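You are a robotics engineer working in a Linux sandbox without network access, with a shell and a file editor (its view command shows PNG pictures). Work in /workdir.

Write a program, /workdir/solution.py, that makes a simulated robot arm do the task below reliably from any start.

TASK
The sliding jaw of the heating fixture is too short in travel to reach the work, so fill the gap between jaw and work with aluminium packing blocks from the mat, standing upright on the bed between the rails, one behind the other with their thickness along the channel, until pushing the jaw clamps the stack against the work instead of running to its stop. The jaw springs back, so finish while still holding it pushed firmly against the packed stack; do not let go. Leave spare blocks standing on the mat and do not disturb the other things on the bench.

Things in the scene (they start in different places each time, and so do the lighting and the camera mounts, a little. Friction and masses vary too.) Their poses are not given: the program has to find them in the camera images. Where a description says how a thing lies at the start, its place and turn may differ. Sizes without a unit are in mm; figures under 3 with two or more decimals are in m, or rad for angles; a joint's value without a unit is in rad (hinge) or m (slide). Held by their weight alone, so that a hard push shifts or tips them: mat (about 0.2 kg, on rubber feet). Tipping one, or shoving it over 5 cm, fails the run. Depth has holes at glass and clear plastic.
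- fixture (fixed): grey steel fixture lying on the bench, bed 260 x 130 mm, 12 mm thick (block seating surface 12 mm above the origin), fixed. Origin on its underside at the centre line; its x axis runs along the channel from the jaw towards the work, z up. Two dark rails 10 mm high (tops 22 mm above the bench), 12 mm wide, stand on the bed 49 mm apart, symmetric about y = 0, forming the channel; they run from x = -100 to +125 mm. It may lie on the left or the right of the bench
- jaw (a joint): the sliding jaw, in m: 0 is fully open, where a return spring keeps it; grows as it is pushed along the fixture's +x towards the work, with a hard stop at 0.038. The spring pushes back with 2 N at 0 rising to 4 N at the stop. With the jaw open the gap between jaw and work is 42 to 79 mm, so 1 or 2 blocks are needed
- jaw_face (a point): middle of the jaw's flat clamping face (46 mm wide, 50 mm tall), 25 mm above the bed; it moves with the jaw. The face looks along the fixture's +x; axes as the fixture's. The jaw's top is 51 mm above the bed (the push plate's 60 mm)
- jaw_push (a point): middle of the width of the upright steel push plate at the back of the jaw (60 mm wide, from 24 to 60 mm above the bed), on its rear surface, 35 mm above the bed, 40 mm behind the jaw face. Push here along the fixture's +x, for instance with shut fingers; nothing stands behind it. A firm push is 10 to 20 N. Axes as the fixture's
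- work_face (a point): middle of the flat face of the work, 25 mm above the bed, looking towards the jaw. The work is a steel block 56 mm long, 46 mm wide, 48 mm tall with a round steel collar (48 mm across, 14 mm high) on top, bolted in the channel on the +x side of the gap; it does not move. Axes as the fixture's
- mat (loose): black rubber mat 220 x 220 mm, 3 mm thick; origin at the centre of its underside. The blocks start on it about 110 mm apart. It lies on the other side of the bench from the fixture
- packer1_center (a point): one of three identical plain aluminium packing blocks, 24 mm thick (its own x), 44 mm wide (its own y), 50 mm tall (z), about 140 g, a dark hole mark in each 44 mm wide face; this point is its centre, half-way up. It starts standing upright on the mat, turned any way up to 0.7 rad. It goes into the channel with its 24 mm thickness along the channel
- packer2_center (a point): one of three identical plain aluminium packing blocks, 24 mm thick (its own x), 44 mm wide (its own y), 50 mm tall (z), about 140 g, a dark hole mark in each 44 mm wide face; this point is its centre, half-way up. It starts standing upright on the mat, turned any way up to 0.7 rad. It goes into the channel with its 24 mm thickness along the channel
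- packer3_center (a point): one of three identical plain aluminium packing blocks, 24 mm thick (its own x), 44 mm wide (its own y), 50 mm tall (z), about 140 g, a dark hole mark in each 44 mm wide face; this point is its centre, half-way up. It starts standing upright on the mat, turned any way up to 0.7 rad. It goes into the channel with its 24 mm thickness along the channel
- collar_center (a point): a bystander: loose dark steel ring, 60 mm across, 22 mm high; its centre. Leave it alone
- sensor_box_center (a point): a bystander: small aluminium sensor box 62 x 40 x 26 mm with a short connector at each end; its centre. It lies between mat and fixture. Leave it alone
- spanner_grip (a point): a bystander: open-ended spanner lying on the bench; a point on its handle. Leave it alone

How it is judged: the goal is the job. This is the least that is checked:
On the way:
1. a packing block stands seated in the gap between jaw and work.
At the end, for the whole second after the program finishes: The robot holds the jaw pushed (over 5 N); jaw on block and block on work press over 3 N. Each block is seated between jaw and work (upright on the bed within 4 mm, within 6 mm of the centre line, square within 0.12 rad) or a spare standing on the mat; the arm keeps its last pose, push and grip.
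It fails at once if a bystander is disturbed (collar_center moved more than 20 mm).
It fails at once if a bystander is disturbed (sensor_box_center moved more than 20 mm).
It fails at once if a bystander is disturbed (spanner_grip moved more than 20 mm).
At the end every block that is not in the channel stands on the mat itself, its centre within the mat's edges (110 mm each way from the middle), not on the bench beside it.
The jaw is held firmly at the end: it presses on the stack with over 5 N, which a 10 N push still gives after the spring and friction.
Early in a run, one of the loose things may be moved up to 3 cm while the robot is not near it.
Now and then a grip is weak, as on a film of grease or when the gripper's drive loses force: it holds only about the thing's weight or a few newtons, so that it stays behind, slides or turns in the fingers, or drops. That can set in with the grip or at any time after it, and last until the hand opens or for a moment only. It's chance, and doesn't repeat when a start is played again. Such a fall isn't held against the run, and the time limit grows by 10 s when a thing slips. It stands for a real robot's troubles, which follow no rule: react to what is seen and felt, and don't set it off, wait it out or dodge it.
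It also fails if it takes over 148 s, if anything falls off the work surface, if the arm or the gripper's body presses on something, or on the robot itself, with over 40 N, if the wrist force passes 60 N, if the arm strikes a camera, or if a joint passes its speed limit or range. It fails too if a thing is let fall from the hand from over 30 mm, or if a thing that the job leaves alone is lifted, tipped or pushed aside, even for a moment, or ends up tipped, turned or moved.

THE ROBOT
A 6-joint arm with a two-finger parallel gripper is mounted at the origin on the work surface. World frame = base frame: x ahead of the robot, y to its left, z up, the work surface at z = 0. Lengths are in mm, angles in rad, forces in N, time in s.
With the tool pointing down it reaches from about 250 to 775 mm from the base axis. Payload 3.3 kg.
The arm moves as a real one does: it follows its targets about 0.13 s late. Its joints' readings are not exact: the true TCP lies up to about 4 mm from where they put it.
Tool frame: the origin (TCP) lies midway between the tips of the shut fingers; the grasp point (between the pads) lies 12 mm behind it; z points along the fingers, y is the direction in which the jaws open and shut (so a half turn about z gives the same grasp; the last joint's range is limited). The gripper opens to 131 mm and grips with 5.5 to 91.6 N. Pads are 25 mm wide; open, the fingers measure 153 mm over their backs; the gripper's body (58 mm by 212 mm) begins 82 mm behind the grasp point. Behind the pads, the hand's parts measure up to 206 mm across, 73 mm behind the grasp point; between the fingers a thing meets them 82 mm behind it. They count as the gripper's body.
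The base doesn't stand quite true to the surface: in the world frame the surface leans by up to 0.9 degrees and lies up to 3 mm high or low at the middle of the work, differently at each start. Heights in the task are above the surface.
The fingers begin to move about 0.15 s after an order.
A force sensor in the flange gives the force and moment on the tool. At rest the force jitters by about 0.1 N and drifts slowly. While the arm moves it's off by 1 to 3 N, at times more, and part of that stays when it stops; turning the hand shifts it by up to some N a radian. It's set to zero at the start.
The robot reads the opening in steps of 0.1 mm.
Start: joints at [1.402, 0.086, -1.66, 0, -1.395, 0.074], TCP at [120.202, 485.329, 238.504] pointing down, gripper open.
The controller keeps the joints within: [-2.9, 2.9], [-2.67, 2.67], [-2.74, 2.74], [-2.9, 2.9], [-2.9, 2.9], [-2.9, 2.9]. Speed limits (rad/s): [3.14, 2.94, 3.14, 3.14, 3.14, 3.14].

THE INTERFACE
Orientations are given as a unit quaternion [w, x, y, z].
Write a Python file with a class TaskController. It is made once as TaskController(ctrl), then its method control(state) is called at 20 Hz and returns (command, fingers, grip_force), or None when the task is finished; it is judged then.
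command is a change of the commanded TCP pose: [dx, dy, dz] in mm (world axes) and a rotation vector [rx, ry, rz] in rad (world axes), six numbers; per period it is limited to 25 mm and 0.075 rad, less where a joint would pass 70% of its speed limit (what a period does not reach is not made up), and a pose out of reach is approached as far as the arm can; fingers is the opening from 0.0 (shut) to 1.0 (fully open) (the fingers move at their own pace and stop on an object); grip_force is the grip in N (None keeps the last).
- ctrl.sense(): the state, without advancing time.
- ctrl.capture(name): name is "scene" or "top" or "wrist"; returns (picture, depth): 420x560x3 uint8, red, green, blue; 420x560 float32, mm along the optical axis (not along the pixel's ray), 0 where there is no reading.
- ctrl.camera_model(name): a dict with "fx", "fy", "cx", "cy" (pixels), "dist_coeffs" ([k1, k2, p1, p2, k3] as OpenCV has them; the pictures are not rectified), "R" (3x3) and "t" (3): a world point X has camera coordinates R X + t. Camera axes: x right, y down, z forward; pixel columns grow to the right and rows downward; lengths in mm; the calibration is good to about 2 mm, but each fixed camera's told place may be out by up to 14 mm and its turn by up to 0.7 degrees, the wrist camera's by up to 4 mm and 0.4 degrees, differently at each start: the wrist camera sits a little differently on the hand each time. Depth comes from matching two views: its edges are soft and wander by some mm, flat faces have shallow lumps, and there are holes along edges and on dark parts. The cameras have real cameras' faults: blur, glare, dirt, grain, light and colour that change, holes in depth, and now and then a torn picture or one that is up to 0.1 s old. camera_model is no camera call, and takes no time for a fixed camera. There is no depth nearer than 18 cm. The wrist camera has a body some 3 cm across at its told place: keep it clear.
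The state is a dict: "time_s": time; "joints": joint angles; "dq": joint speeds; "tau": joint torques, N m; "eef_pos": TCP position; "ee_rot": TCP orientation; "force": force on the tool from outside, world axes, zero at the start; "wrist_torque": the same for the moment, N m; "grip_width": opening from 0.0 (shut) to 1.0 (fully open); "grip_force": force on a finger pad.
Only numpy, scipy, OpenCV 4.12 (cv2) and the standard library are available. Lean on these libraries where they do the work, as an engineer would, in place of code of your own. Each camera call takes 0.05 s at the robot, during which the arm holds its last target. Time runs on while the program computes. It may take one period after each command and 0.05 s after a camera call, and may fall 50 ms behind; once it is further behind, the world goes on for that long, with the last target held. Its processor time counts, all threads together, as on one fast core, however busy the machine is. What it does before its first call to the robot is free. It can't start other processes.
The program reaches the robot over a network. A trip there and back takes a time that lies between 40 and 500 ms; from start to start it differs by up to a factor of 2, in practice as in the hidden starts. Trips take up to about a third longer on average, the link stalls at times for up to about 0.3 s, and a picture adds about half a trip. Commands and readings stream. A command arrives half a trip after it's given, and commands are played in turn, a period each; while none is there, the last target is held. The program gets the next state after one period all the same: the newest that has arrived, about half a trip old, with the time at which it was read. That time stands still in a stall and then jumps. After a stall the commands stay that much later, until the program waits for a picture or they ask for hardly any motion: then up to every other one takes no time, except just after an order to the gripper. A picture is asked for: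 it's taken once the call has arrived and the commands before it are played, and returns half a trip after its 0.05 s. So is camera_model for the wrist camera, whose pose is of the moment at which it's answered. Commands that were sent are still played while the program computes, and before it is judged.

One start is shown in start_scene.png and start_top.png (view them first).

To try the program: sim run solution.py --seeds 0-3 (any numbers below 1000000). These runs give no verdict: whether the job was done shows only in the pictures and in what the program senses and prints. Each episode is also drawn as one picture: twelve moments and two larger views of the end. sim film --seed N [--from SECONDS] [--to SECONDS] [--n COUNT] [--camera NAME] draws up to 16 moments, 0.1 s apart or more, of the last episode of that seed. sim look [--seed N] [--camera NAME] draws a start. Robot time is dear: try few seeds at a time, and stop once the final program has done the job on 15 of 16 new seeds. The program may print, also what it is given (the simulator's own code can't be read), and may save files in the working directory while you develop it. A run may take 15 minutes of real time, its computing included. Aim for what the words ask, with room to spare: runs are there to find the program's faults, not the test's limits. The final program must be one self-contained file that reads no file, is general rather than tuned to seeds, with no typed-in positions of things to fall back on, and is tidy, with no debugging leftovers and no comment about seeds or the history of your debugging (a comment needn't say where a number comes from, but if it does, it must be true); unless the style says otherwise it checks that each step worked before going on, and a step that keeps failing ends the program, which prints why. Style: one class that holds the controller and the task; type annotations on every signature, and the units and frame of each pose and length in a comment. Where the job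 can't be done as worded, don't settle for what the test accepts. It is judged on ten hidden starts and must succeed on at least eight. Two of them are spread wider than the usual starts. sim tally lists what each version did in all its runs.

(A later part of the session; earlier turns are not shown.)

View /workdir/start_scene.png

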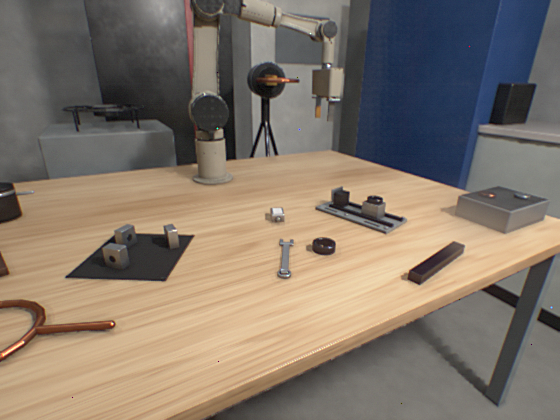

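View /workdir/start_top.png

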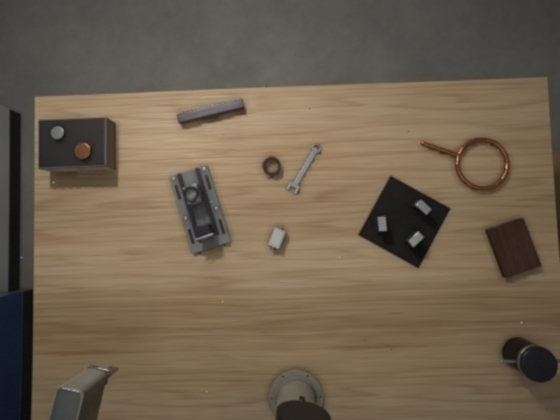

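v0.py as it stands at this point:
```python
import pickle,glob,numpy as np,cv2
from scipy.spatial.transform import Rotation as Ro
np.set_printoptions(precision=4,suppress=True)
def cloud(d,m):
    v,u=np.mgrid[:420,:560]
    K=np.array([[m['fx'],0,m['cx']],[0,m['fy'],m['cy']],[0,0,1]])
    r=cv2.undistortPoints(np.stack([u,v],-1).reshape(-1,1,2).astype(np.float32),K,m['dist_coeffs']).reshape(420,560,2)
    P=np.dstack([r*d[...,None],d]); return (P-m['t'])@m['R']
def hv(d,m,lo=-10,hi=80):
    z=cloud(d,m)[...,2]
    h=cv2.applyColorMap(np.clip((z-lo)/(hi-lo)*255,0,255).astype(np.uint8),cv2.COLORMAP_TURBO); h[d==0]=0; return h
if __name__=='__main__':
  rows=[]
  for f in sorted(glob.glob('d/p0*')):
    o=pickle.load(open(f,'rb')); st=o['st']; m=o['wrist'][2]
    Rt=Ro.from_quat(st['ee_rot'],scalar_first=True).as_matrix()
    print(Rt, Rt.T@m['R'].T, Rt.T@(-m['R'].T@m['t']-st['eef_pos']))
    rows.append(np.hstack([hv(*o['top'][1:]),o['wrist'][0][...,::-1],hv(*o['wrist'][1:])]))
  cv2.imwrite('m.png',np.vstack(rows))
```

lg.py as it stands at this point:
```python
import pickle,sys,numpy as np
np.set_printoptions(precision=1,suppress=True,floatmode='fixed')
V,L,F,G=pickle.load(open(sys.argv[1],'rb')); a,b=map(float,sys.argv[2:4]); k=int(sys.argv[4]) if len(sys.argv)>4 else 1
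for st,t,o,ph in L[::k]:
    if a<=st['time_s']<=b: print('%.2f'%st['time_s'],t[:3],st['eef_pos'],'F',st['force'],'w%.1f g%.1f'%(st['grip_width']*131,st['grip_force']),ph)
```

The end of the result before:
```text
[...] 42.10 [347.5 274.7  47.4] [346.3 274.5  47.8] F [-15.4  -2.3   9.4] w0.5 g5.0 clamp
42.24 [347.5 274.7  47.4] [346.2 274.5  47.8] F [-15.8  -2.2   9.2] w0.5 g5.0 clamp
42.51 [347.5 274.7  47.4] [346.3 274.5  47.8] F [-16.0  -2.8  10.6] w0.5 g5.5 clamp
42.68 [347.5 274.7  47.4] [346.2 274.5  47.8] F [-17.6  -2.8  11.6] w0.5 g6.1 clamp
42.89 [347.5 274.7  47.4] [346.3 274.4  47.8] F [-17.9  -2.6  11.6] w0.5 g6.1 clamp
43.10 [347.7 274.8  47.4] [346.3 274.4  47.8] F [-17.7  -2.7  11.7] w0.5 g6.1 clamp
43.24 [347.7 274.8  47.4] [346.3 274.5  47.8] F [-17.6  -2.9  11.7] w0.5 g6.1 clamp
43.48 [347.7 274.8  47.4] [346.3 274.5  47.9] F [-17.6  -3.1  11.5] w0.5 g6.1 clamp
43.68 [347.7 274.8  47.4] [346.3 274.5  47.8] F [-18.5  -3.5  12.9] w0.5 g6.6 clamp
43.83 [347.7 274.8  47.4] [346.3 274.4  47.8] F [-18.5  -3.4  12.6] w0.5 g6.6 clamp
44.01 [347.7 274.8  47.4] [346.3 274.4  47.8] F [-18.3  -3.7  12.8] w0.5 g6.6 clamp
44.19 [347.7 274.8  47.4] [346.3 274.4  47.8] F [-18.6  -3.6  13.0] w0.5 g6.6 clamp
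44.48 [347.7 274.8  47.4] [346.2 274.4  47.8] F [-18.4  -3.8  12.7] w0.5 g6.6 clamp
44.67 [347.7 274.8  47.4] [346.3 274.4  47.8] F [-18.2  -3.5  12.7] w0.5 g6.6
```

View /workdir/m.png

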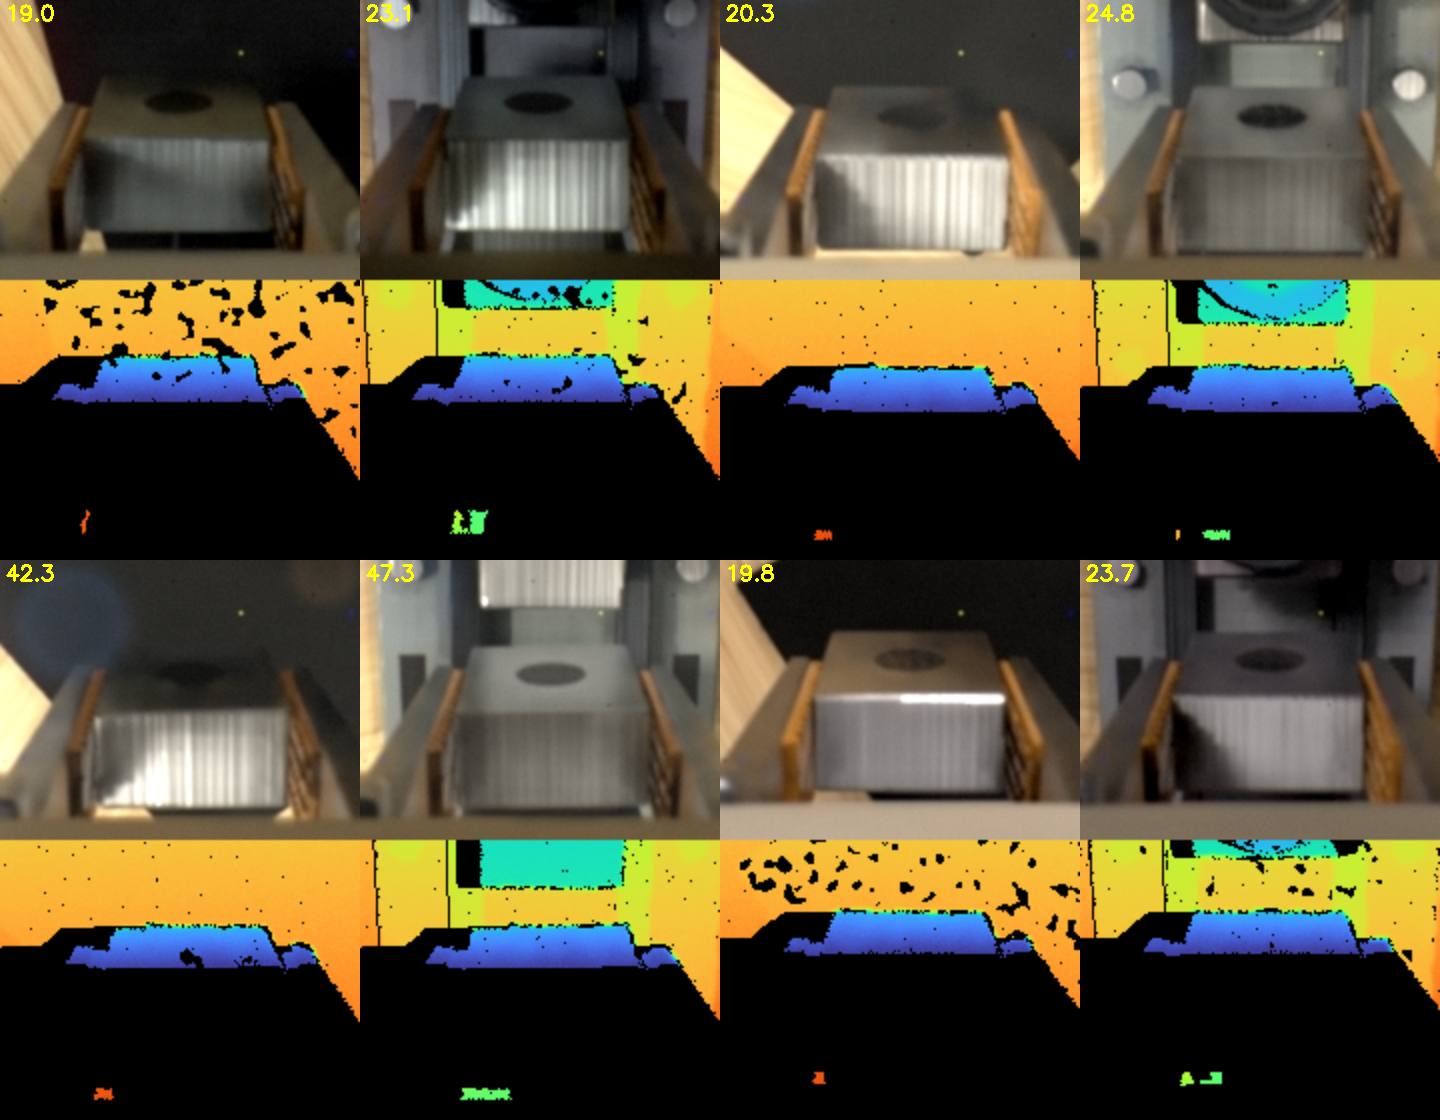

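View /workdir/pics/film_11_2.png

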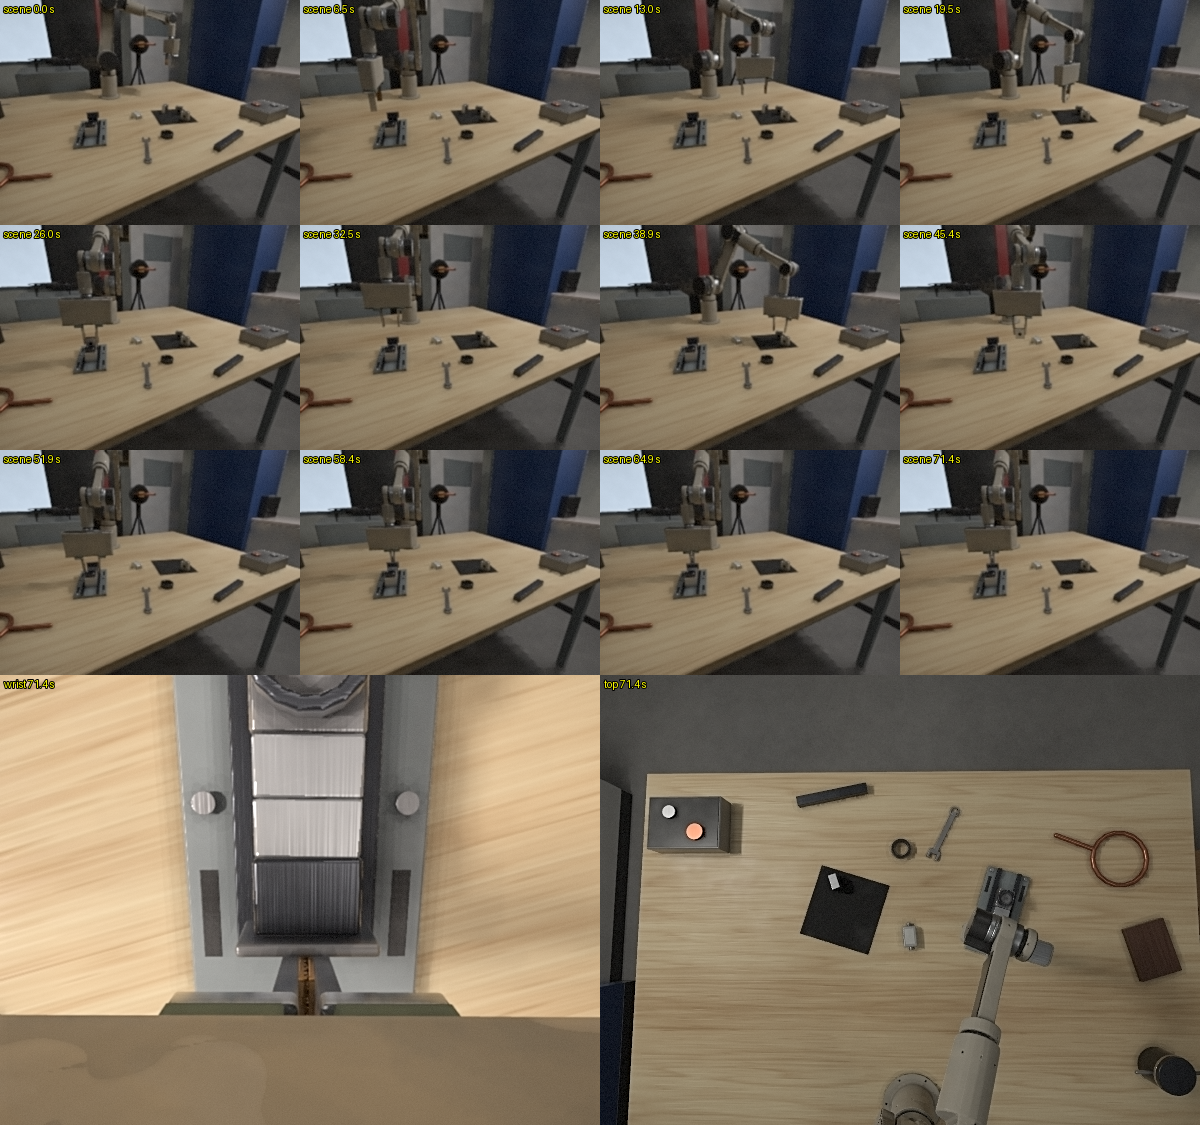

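```bash
cd /workdir; cat > ih.py <<'E'
from v0 import *
import sys
ims=[]
V0=pickle.load(open(sorted(glob.glob('d/p0*'))[0],'rb')); st=V0['st']; m=V0['wrist'][2]
Rt=Ro.from_quat(st['ee_rot'],scalar_first=True).as_matrix()
for f in sys.argv[1:]:
  V,L,F,G=pickle.load(open(f,'rb'))
  for v in V:
    if v[0]!='wrist' or not 38<v[4]['grip_width']*131<50: continue
    d=cv2.medianBlur(v[2],3); P=(cloud(d,m)[d>0]-st['eef_pos'])@Rt
    P=P[(abs(P[:,1])<15)&(abs(P[:,0])<40)&(P[:,2]<70)&(P[:,2]>-30)]
    im=np.zeros((500,400,3),np.uint8); im[::50]=60; im[:,::50]=60
    im[((P[:,2]+30)*5).astype(int),((P[:,0]+40)*5).astype(int)]=255; ims.append(im)
    k=P[:,2]<16; c=np.polyfit(P[k,2],P[k,0],1); on=abs(P[:,0]-np.polyval(c,P[:,2]))<1.5
    print(c,np.histogram(P[on,2],np.arange(10,50,2))[0], np.percentile(P[on&(P[:,2]<36),2],[90,95]))
cv2.imwrite('m.png',np.vstack([np.hstack(ims[i:i+4]) for i in range(0,8,4)]))
E
python3 ih.py d/r_225382055.pk d/r_225400688.pk d/r_225380886.pk
cat solution.py dbg_tail.py > dev.py; cat >> dev.py <<'E'
GRIP_FORCE=10.0
def lower(self,height,creep):
    goal = self.world_pose(np.r_[self.target[:2], height-10, self.target[3:]])
    yield from self.move(goal,45); yield from self.wait(1.5)
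    raise RuntimeError('clutch test')
Base.lower=lower
E
sim run dev.py --seeds 5-6
```

View /workdir/m.png

```text
[-0.0001 10.14  ] [59 52 44 55 59 38 28  6  2  4  0  0  0  0  0  0  0  0  0] [18.6656 20.8143]
[ 0.0002 10.1618] [50 54 45 62 54 51 24  8 12  2  0  0  0  0  0  0  0  0  0] [19.175  21.6805]
[0.0118 7.9375] [61 55 71 70 10  4  7  0  0  0  0  0  0  0  0  0  0  0  0] [14.6416 16.661 ]
[0.0184 7.9825] [55 66 80 41 25 16  0  2  0  0  0  0  0  0  0  0  0  0  0] [14.9629 16.393 ]
[-0.0071  8.4985] [59 60 61 54 26 14  8  5  0  0  0  0  0  0  0  0  0  0  0] [15.8431 17.686 ]
[-0.008  8.446] [62 58 54 53 42  9  8  1  0  0  0  0  0  0  0  0  0  0  0] [15.9326 18.0501]
[-0.0014 12.1693] [70 52 59 58 28 22  9  2  1  0  0  0  0  0  0  0  0  0  0] [16.2318 18.3759]
[-0.0025 12.1704] [62 59 60 51 47 13 14  7  0  0  0  0  0  0  0  0  0  0  0] [16.6522 18.7224]
seed 5: ran (41.36 s, 0.38 s of it while the program computed)
  peaks (forces smoothed over 0.04 s; joint_speed as a share of its limit): {'wrist_N': 20.68, 'joint_speed': 0.62}
  printed:
    [1.1-10.6] measure_fixture [437.76 173.19  -0.16] mount [  69.03   -3.18 -183.5 ] w=131.0 gf=0.0
    Gap 79.0 mm: 2 block(s) needed
    [10.6-14.7] locate_block [ 423.   -179.16   28.18] up=[ 0.01 -0.    1.  ] w=131.0 gf=0.0
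    [14.7-23.4] pick  -> False w=62.0 gf=0.0
    The block was not picked up
    [23.4-25.9] locate_block [ 423.76 -179.75   28.09] up=[-0. -0.  1.] w=62.0 gf=0.0
    [25.9-32.2] pick  -> True w=44.0 gf=10.0
    [32.2-36.1] carry  -> True w=44.0 gf=10.0
    Giving up at 39.5 s: clutch test
    d/r_225516760.pk
seed 6: ran (33.4 s, 0.37 s of it while the program computed)
  peaks (forces smoothed over 0.04 s; joint_speed as a share of its limit): {'wrist_N': 19.84, 'joint_speed': 0.43}
  printed:
    [0.9-12.2] measure_fixture [ 549.56 -339.21   -0.09] mount [  72.43   -2.56 -183.5 ] w=131.0 gf=0.0
    Gap 46.4 mm: 1 block(s) needed
    [12.2-16.7] locate_block [537.99 311.57  27.98] up=[ 0. -0.  1.] w=131.0 gf=0.0
    [16.7-22.9] pick  -> True w=44.0 gf=10.0
    [22.9-28.1] carry  -> True w=44.0 gf=10.0
    Giving up at 31.6 s: clutch test
    d/r_225501051.pk
seed 5 drawn, picture: /workdir/pics/film_13_5.png
seed 6 drawn, picture: /workdir/pics/film_13_6.png
2 run
```

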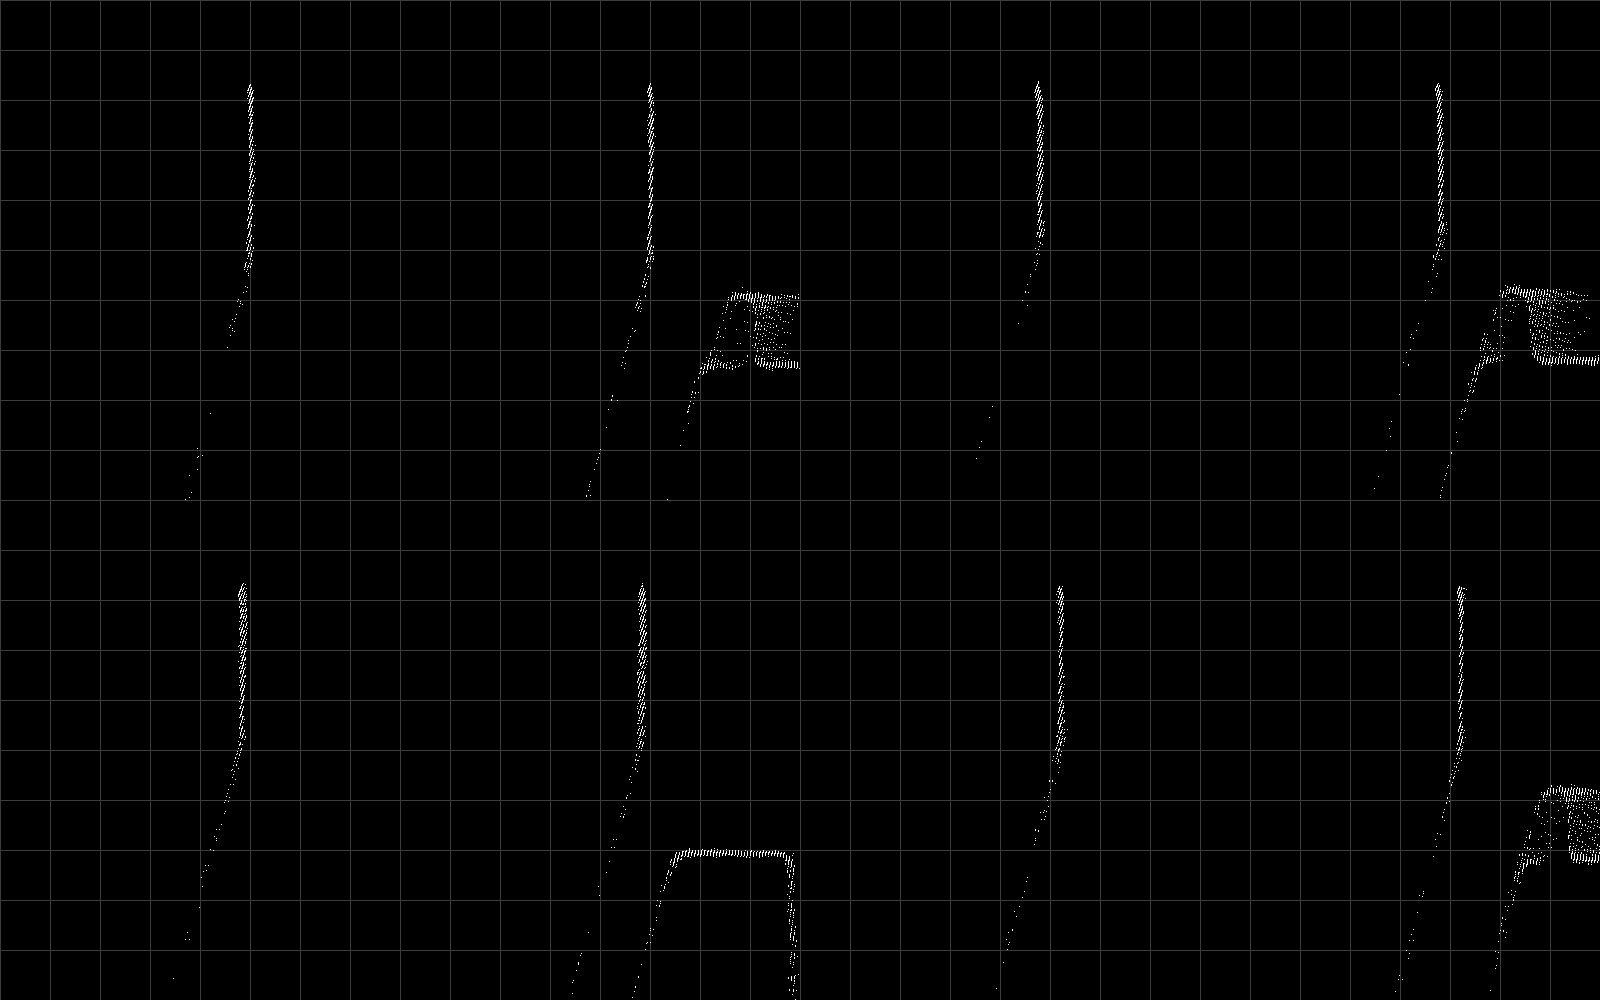

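```bash
cd /workdir; python3 lg.py d/r_225516760.pk 17.5 23.4 2; python3 lg.py d/r_225501051.pk 29.3 31.6 2
```

```text
17.51 [ 423.0 -179.2   21.8] [ 423.3 -179.2   57.0] F [ 4.6 -3.2  0.5] w62.0 g0.0 pick
17.61 [ 423.0 -179.2   21.8] [ 423.0 -179.1   49.0] F [ 3.7 -2.7  0.1] w62.0 g0.0 pick
17.65 [ 423.0 -179.2   21.8] [ 423.0 -179.1   45.7] F [ 3.3 -3.1 -0.3] w62.0 g0.0 pick
17.75 [ 423.0 -179.2   21.8] [ 423.0 -179.1   38.1] F [ 5.1 -2.3 -1.6] w62.0 g0.0 pick
17.91 [ 423.0 -179.2   21.8] [ 422.8 -179.0   26.9] F [ 4.7 -3.3 -0.2] w62.0 g0.0 pick
18.01 [ 423.0 -179.2   21.8] [ 422.4 -178.9   23.0] F [ 4.6 -2.8 -0.1] w62.0 g0.0 pick
18.12 [ 423.0 -179.2   21.8] [ 422.8 -179.0   22.3] F [ 4.5 -3.1  0.3] w62.0 g0.0 pick
18.22 [ 423.0 -179.2   21.8] [ 423.0 -179.1   22.3] F [ 4.0 -3.2  0.1] w62.0 g0.0 pick
18.30 [ 423.0 -179.2   21.8] [ 423.1 -179.1   22.3] F [ 4.2 -3.1  0.2] w62.0 g0.0 pick
18.40 [ 423.0 -179.2   21.8] [ 423.1 -179.1   22.3] F [ 4.1 -2.9  0.2] w62.0 g0.0 pick
18.52 [ 423.0 -179.2   21.8] [ 423.1 -179.1   22.3] F [ 4.2 -2.9  0.3] w62.0 g0.0 pick
18.62 [ 423.0 -179.2   21.8] [ 423.1 -179.1   22.3] F [ 4.3 -2.9  0.3] w62.0 g0.0 pick
18.72 [ 423.0 -179.2   21.8] [ 423.1 -179.1   22.3] F [ 4.0 -2.8  0.3] w62.0 g0.0 pick
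18.82 [ 423.0 -179.2   21.8] [ 423.1 -179.1   22.3] F [ 4.3 -2.8 -0.0] w62.0 g0.0 pick
18.92 [ 423.0 -179.2   21.8] [ 423.1 -179.1   22.3] F [ 4.4 -3.0  0.2] w55.5 g0.0 pick
19.00 [ 423.0 -179.2   21.8] [ 423.1 -179.1   22.3] F [ 4.4 -2.8  0.4] w44.0 g10.0 pick
19.10 [ 423.0 -179.2   21.8] [ 423.1 -179.1   22.3] F [ 4.4 -2.6  0.5] w44.0 g10.0 pick
19.22 [ 423.0 -179.2   22.7] [ 423.0 -179.1   22.2] F [ 4.6 -2.9  0.6] w44.0 g4.6 pick
19.32 [ 423.0 -179.2   27.5] [ 422.9 -179.0   22.1] F [ 4.5 -2.9  0.6] w44.0 g4.3 pick
19.41 [ 423.0 -179.2   36.2] [ 422.9 -179.0   22.1] F [ 4.5 -3.0  0.7] w44.0 g4.3 pick
19.51 [ 423.0 -179.2   45.8] [ 422.9 -179.0   22.1] F [ 4.4 -2.9  0.5] w44.0 g4.3 pick
19.60 [ 423.0 -179.2   55.4] [ 422.9 -179.0   22.1] F [ 4.5 -3.1  0.4] w44.0 g4.3 pick
19.69 [ 423.0 -179.2   65.0] [ 422.9 -179.0   22.1] F [ 4.2 -3.7  0.7] w44.0 g4.3 pick
19.79 [ 423.0 -179.2   74.6] [ 422.9 -179.0   22.1] F [ 4.2 -3.6  0.7] w44.0 g4.3 pick
19.92 [ 423.0 -179.2   84.2] [ 422.6 -178.9   22.6] F [ 5.6 -3.5 -1.1] w44.0 g4.3 pick
20.02 [ 423.0 -179.2   92.9] [ 419.7 -177.7   27.1] F [ 4.6 -2.9 -1.2] w44.0 g4.3 pick
20.11 [ 423.0 -179.2   97.7] [ 420.1 -177.8   36.1] F [ 3.3 -3.7 -0.0] w44.0 g4.3 pick
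20.21 [ 423.0 -179.2   98.6] [ 422.2 -178.5   47.7] F [ 4.4 -3.4 -0.7] w43.8 g4.3 pick
20.32 [ 422.9 -179.0   80.8] [ 423.1 -178.8   59.1] F [ 4.7 -2.7 -0.3] w10.1 g0.0 pick
20.42 [ 422.9 -178.8   62.9] [ 423.6 -179.0   67.6] F [ 4.6 -3.1 -0.5] w1.2 g0.0 pick
20.51 [ 422.9 -178.8   54.0] [ 423.1 -178.8   73.1] F [ 5.0 -2.4 -1.0] w0.5 g0.0 pick/settle
20.61 [ 422.9 -178.8   54.0] [ 422.5 -178.6   81.1] F [ 4.8 -1.7 -0.8] w0.5 g0.0 pick/settle
20.70 [ 422.9 -178.8   54.0] [ 423.1 -178.8   89.5] F [ 4.7 -4.1 -0.9] w0.5 g0.0 pick/settle
20.78 [ 422.9 -178.8   54.0] [ 423.6 -179.0   95.4] F [ 4.3 -3.1 -0.4] w0.5 g0.0 pick/settle
20.88 [ 422.9 -178.8   54.0] [ 423.7 -179.0   98.6] F [ 4.6 -3.6  0.2] w0.5 g0.0 pick/settle
20.93 [ 422.9 -178.8   54.0] [ 423.4 -178.9   98.9] F [ 4.7 -2.7  0.3] w0.5 g0.0 pick/settle
21.03 [ 422.9 -178.8   54.0] [ 424.3 -179.2   97.9] F [ 3.8 -2.6  3.0] w0.5 g0.0 pick/settle
21.13 [ 422.9 -178.8   54.0] [ 427.0 -180.1   85.9] F [ 5.9 -3.5  1.7] w0.5 g0.0 pick/settle
21.32 [ 422.9 -178.8   54.0] [ 422.9 -178.7   58.6] F [ 5.9 -1.8 -1.0] w0.5 g0.0 pick/settle
21.36 [ 422.9 -178.8   54.0] [ 422.6 -178.6   56.7] F [ 5.1 -1.9 -0.3] w0.5 g0.0 pick/release
21.40 [ 422.9 -178.8   54.0] [ 422.9 -178.7   56.0] F [ 4.8 -2.3 -0.1] w0.5 g0.0 pick/release
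21.50 [ 422.9 -178.8   54.0] [ 423.7 -179.0   55.9] F [ 4.4 -2.5  0.3] w0.5 g0.0 pick/release
21.72 [ 422.9 -178.8   54.0] [ 423.3 -178.9   55.3] F [ 4.4 -2.7  0.2] w0.5 g0.0 pick/release
21.80 [ 422.9 -178.8   54.0] [ 423.2 -178.8   55.2] F [ 4.9 -2.6  0.4] w0.5 g0.0 pick/release
21.89 [ 422.9 -178.8   54.0] [ 423.1 -178.8   54.9] F [ 4.6 -2.5  0.2] w0.5 g0.0 pick/release
21.99 [ 422.9 -178.8   54.0] [ 422.9 -178.8   54.6] F [ 4.3 -2.8  0.5] w0.5 g0.0 pick/release
22.11 [ 422.9 -178.8   54.0] [ 422.8 -178.9   54.5] F [ 4.6 -2.6 -0.0] w0.5 g0.0 pick/release
22.21 [ 422.9 -178.8   54.0] [ 422.8 -178.9   54.5] F [ 4.7 -2.7  0.1] w13.2 g0.0 pick/release
22.28 [ 422.9 -178.8   54.0] [ 422.8 -178.9   54.4] F [ 4.7 -2.5  0.1] w29.6 g0.0 pick/release
22.38 [ 422.9 -178.8   54.0] [ 422.8 -178.8   54.4] F [ 4.6 -2.6  0.0] w52.6 g0.0 pick/release
22.49 [ 422.9 -178.8   54.0] [ 422.9 -178.6   54.4] F [ 4.5 -2.6  0.4] w61.0 g0.0 pick/release
22.59 [ 422.9 -178.8   54.2] [ 422.9 -178.5   54.4] F [ 4.3 -2.8  0.3] w61.9 g0.0 pick/release
22.68 [ 422.9 -178.8   57.0] [ 422.9 -178.5   54.4] F [ 4.3 -2.6  0.3] w62.0 g0.0 pick/release
22.78 [ 422.9 -178.8   64.7] [ 422.9 -178.5   54.4] F [ 4.4 -2.7  0.2] w62.0 g0.0 pick/release
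22.88 [ 422.9 -178.8   75.0] [ 422.9 -178.5   54.4] F [ 4.4 -2.6  0.1] w62.0 g0.0 pick/release
22.98 [ 422.9 -178.8   85.6] [ 422.9 -178.5   54.4] F [ 4.2 -2.7  0.3] w62.0 g0.0 pick/release
23.08 [ 422.9 -178.8   95.9] [ 422.9 -178.5   54.4] F [ 4.6 -2.8  0.1] w62.0 g0.0 pick/release
23.22 [ 422.9 -178.8  103.6] [ 422.9 -178.5   54.4] F [ 4.3 -2.5  0.3] w62.0 g0.0 pick/release
23.32 [ 422.9 -178.8  106.4] [ 422.9 -178.5   54.4] F [ 4.4 -2.6  0.3] w62.0 g0.0 pick/release
29.35 [ 572.7 -341.3   57.4] [ 572.7 -341.1   87.7] F [ 2.7 -5.0 -1.8] w44.0 g10.0 
29.45 [ 572.7 -341.3   53.0] [ 572.4 -341.0   84.9] F [ 2.7 -5.4 -1.0] w44.0 g10.0 
29.53 [ 572.7 -341.3   48.5] [ 572.7 -341.1   84.3] F [ 2.8 -5.6 -0.4] w44.0 g10.0 
29.63 [ 572.7 -341.3   44.1] [ 573.2 -341.4   81.9] F [ 3.5 -5.5 -0.9] w44.0 g10.0 
29.73 [ 572.7 -341.3   39.6] [ 573.0 -341.2   77.8] F [ 2.3 -5.5 -1.3] w44.0 g10.0 
29.82 [ 572.7 -341.3   35.2] [ 572.7 -341.1   72.9] F [ 2.6 -5.8 -1.3] w44.0 g10.0 
29.93 [ 572.7 -341.3   31.6] [ 572.6 -341.1   68.0] F [ 2.3 -5.3 -0.8] w44.0 g10.0 
30.03 [ 572.7 -341.3   30.7] [ 572.7 -341.1   63.6] F [ 3.1 -5.6 -1.4] w44.0 g10.0 
30.13 [ 572.7 -341.3   30.7] [ 572.7 -341.1   59.2] F [ 2.6 -5.6 -1.2] w44.0 g10.0 
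30.23 [ 572.7 -341.3   30.7] [ 572.7 -341.1   54.8] F [ 2.3 -5.2 -0.7] w44.0 g10.0 
30.34 [ 572.7 -341.3   30.7] [ 572.8 -341.1   50.0] F [ 2.7 -5.6 -0.1] w44.0 g10.0 
30.44 [ 572.7 -341.3   30.7] [ 572.7 -341.1   45.5] F [ 1.9 -5.6 -1.1] w44.0 g10.0 
30.54 [ 572.7 -341.3   30.7] [ 572.7 -341.1   41.0] F [ 2.4 -6.3 -0.8] w44.0 g10.0 
30.56 [ 572.7 -341.3   30.7] [ 572.8 -341.1   40.5] F [ 1.7 -2.5 17.8] w44.0 g10.0 
30.66 [ 572.7 -341.3   30.7] [ 573.8 -341.7   38.7] F [ 0.5 -2.9 19.1] w44.0 g10.0 
30.76 [ 572.7 -341.3   30.7] [ 574.6 -342.1   36.4] F [ 2.1 -2.4 19.1] w43.8 g10.0 
30.93 [ 572.7 -341.3   30.7] [ 574.8 -342.2   34.7] F [ 2.3 -1.6 19.8] w43.8 g10.0 
31.05 [ 572.7 -341.3   30.7] [ 574.8 -342.2   34.7] F [ 2.1 -1.5 19.9] w43.8 g10.0 
31.15 [ 572.7 -341.3   30.7] [ 574.8 -342.2   34.7] F [ 2.1 -2.2 19.9] w43.8 g10.0 
31.22 [ 572.7 -341.3   30.7] [ 574.8 -342.2   34.7] F [ 2.0 -1.6 19.9] w43.8 g10.0 
31.32 [ 572.7 -341.3   30.7] [ 574.8 -342.2   34.7] F [ 1.7 -1.7 20.0] w43.8 g10.0 
31.42 [ 572.7 -341.3   30.7] [ 574.8 -342.1   34.7] F [ 2.0 -1.4 19.9] w43.8 g10.0 
31.55 [ 572.7 -341.3   30.7] [ 574.8 -342.2   34.7] F [ 1.9 -1.4 19.7] w43.8 g10.0
```

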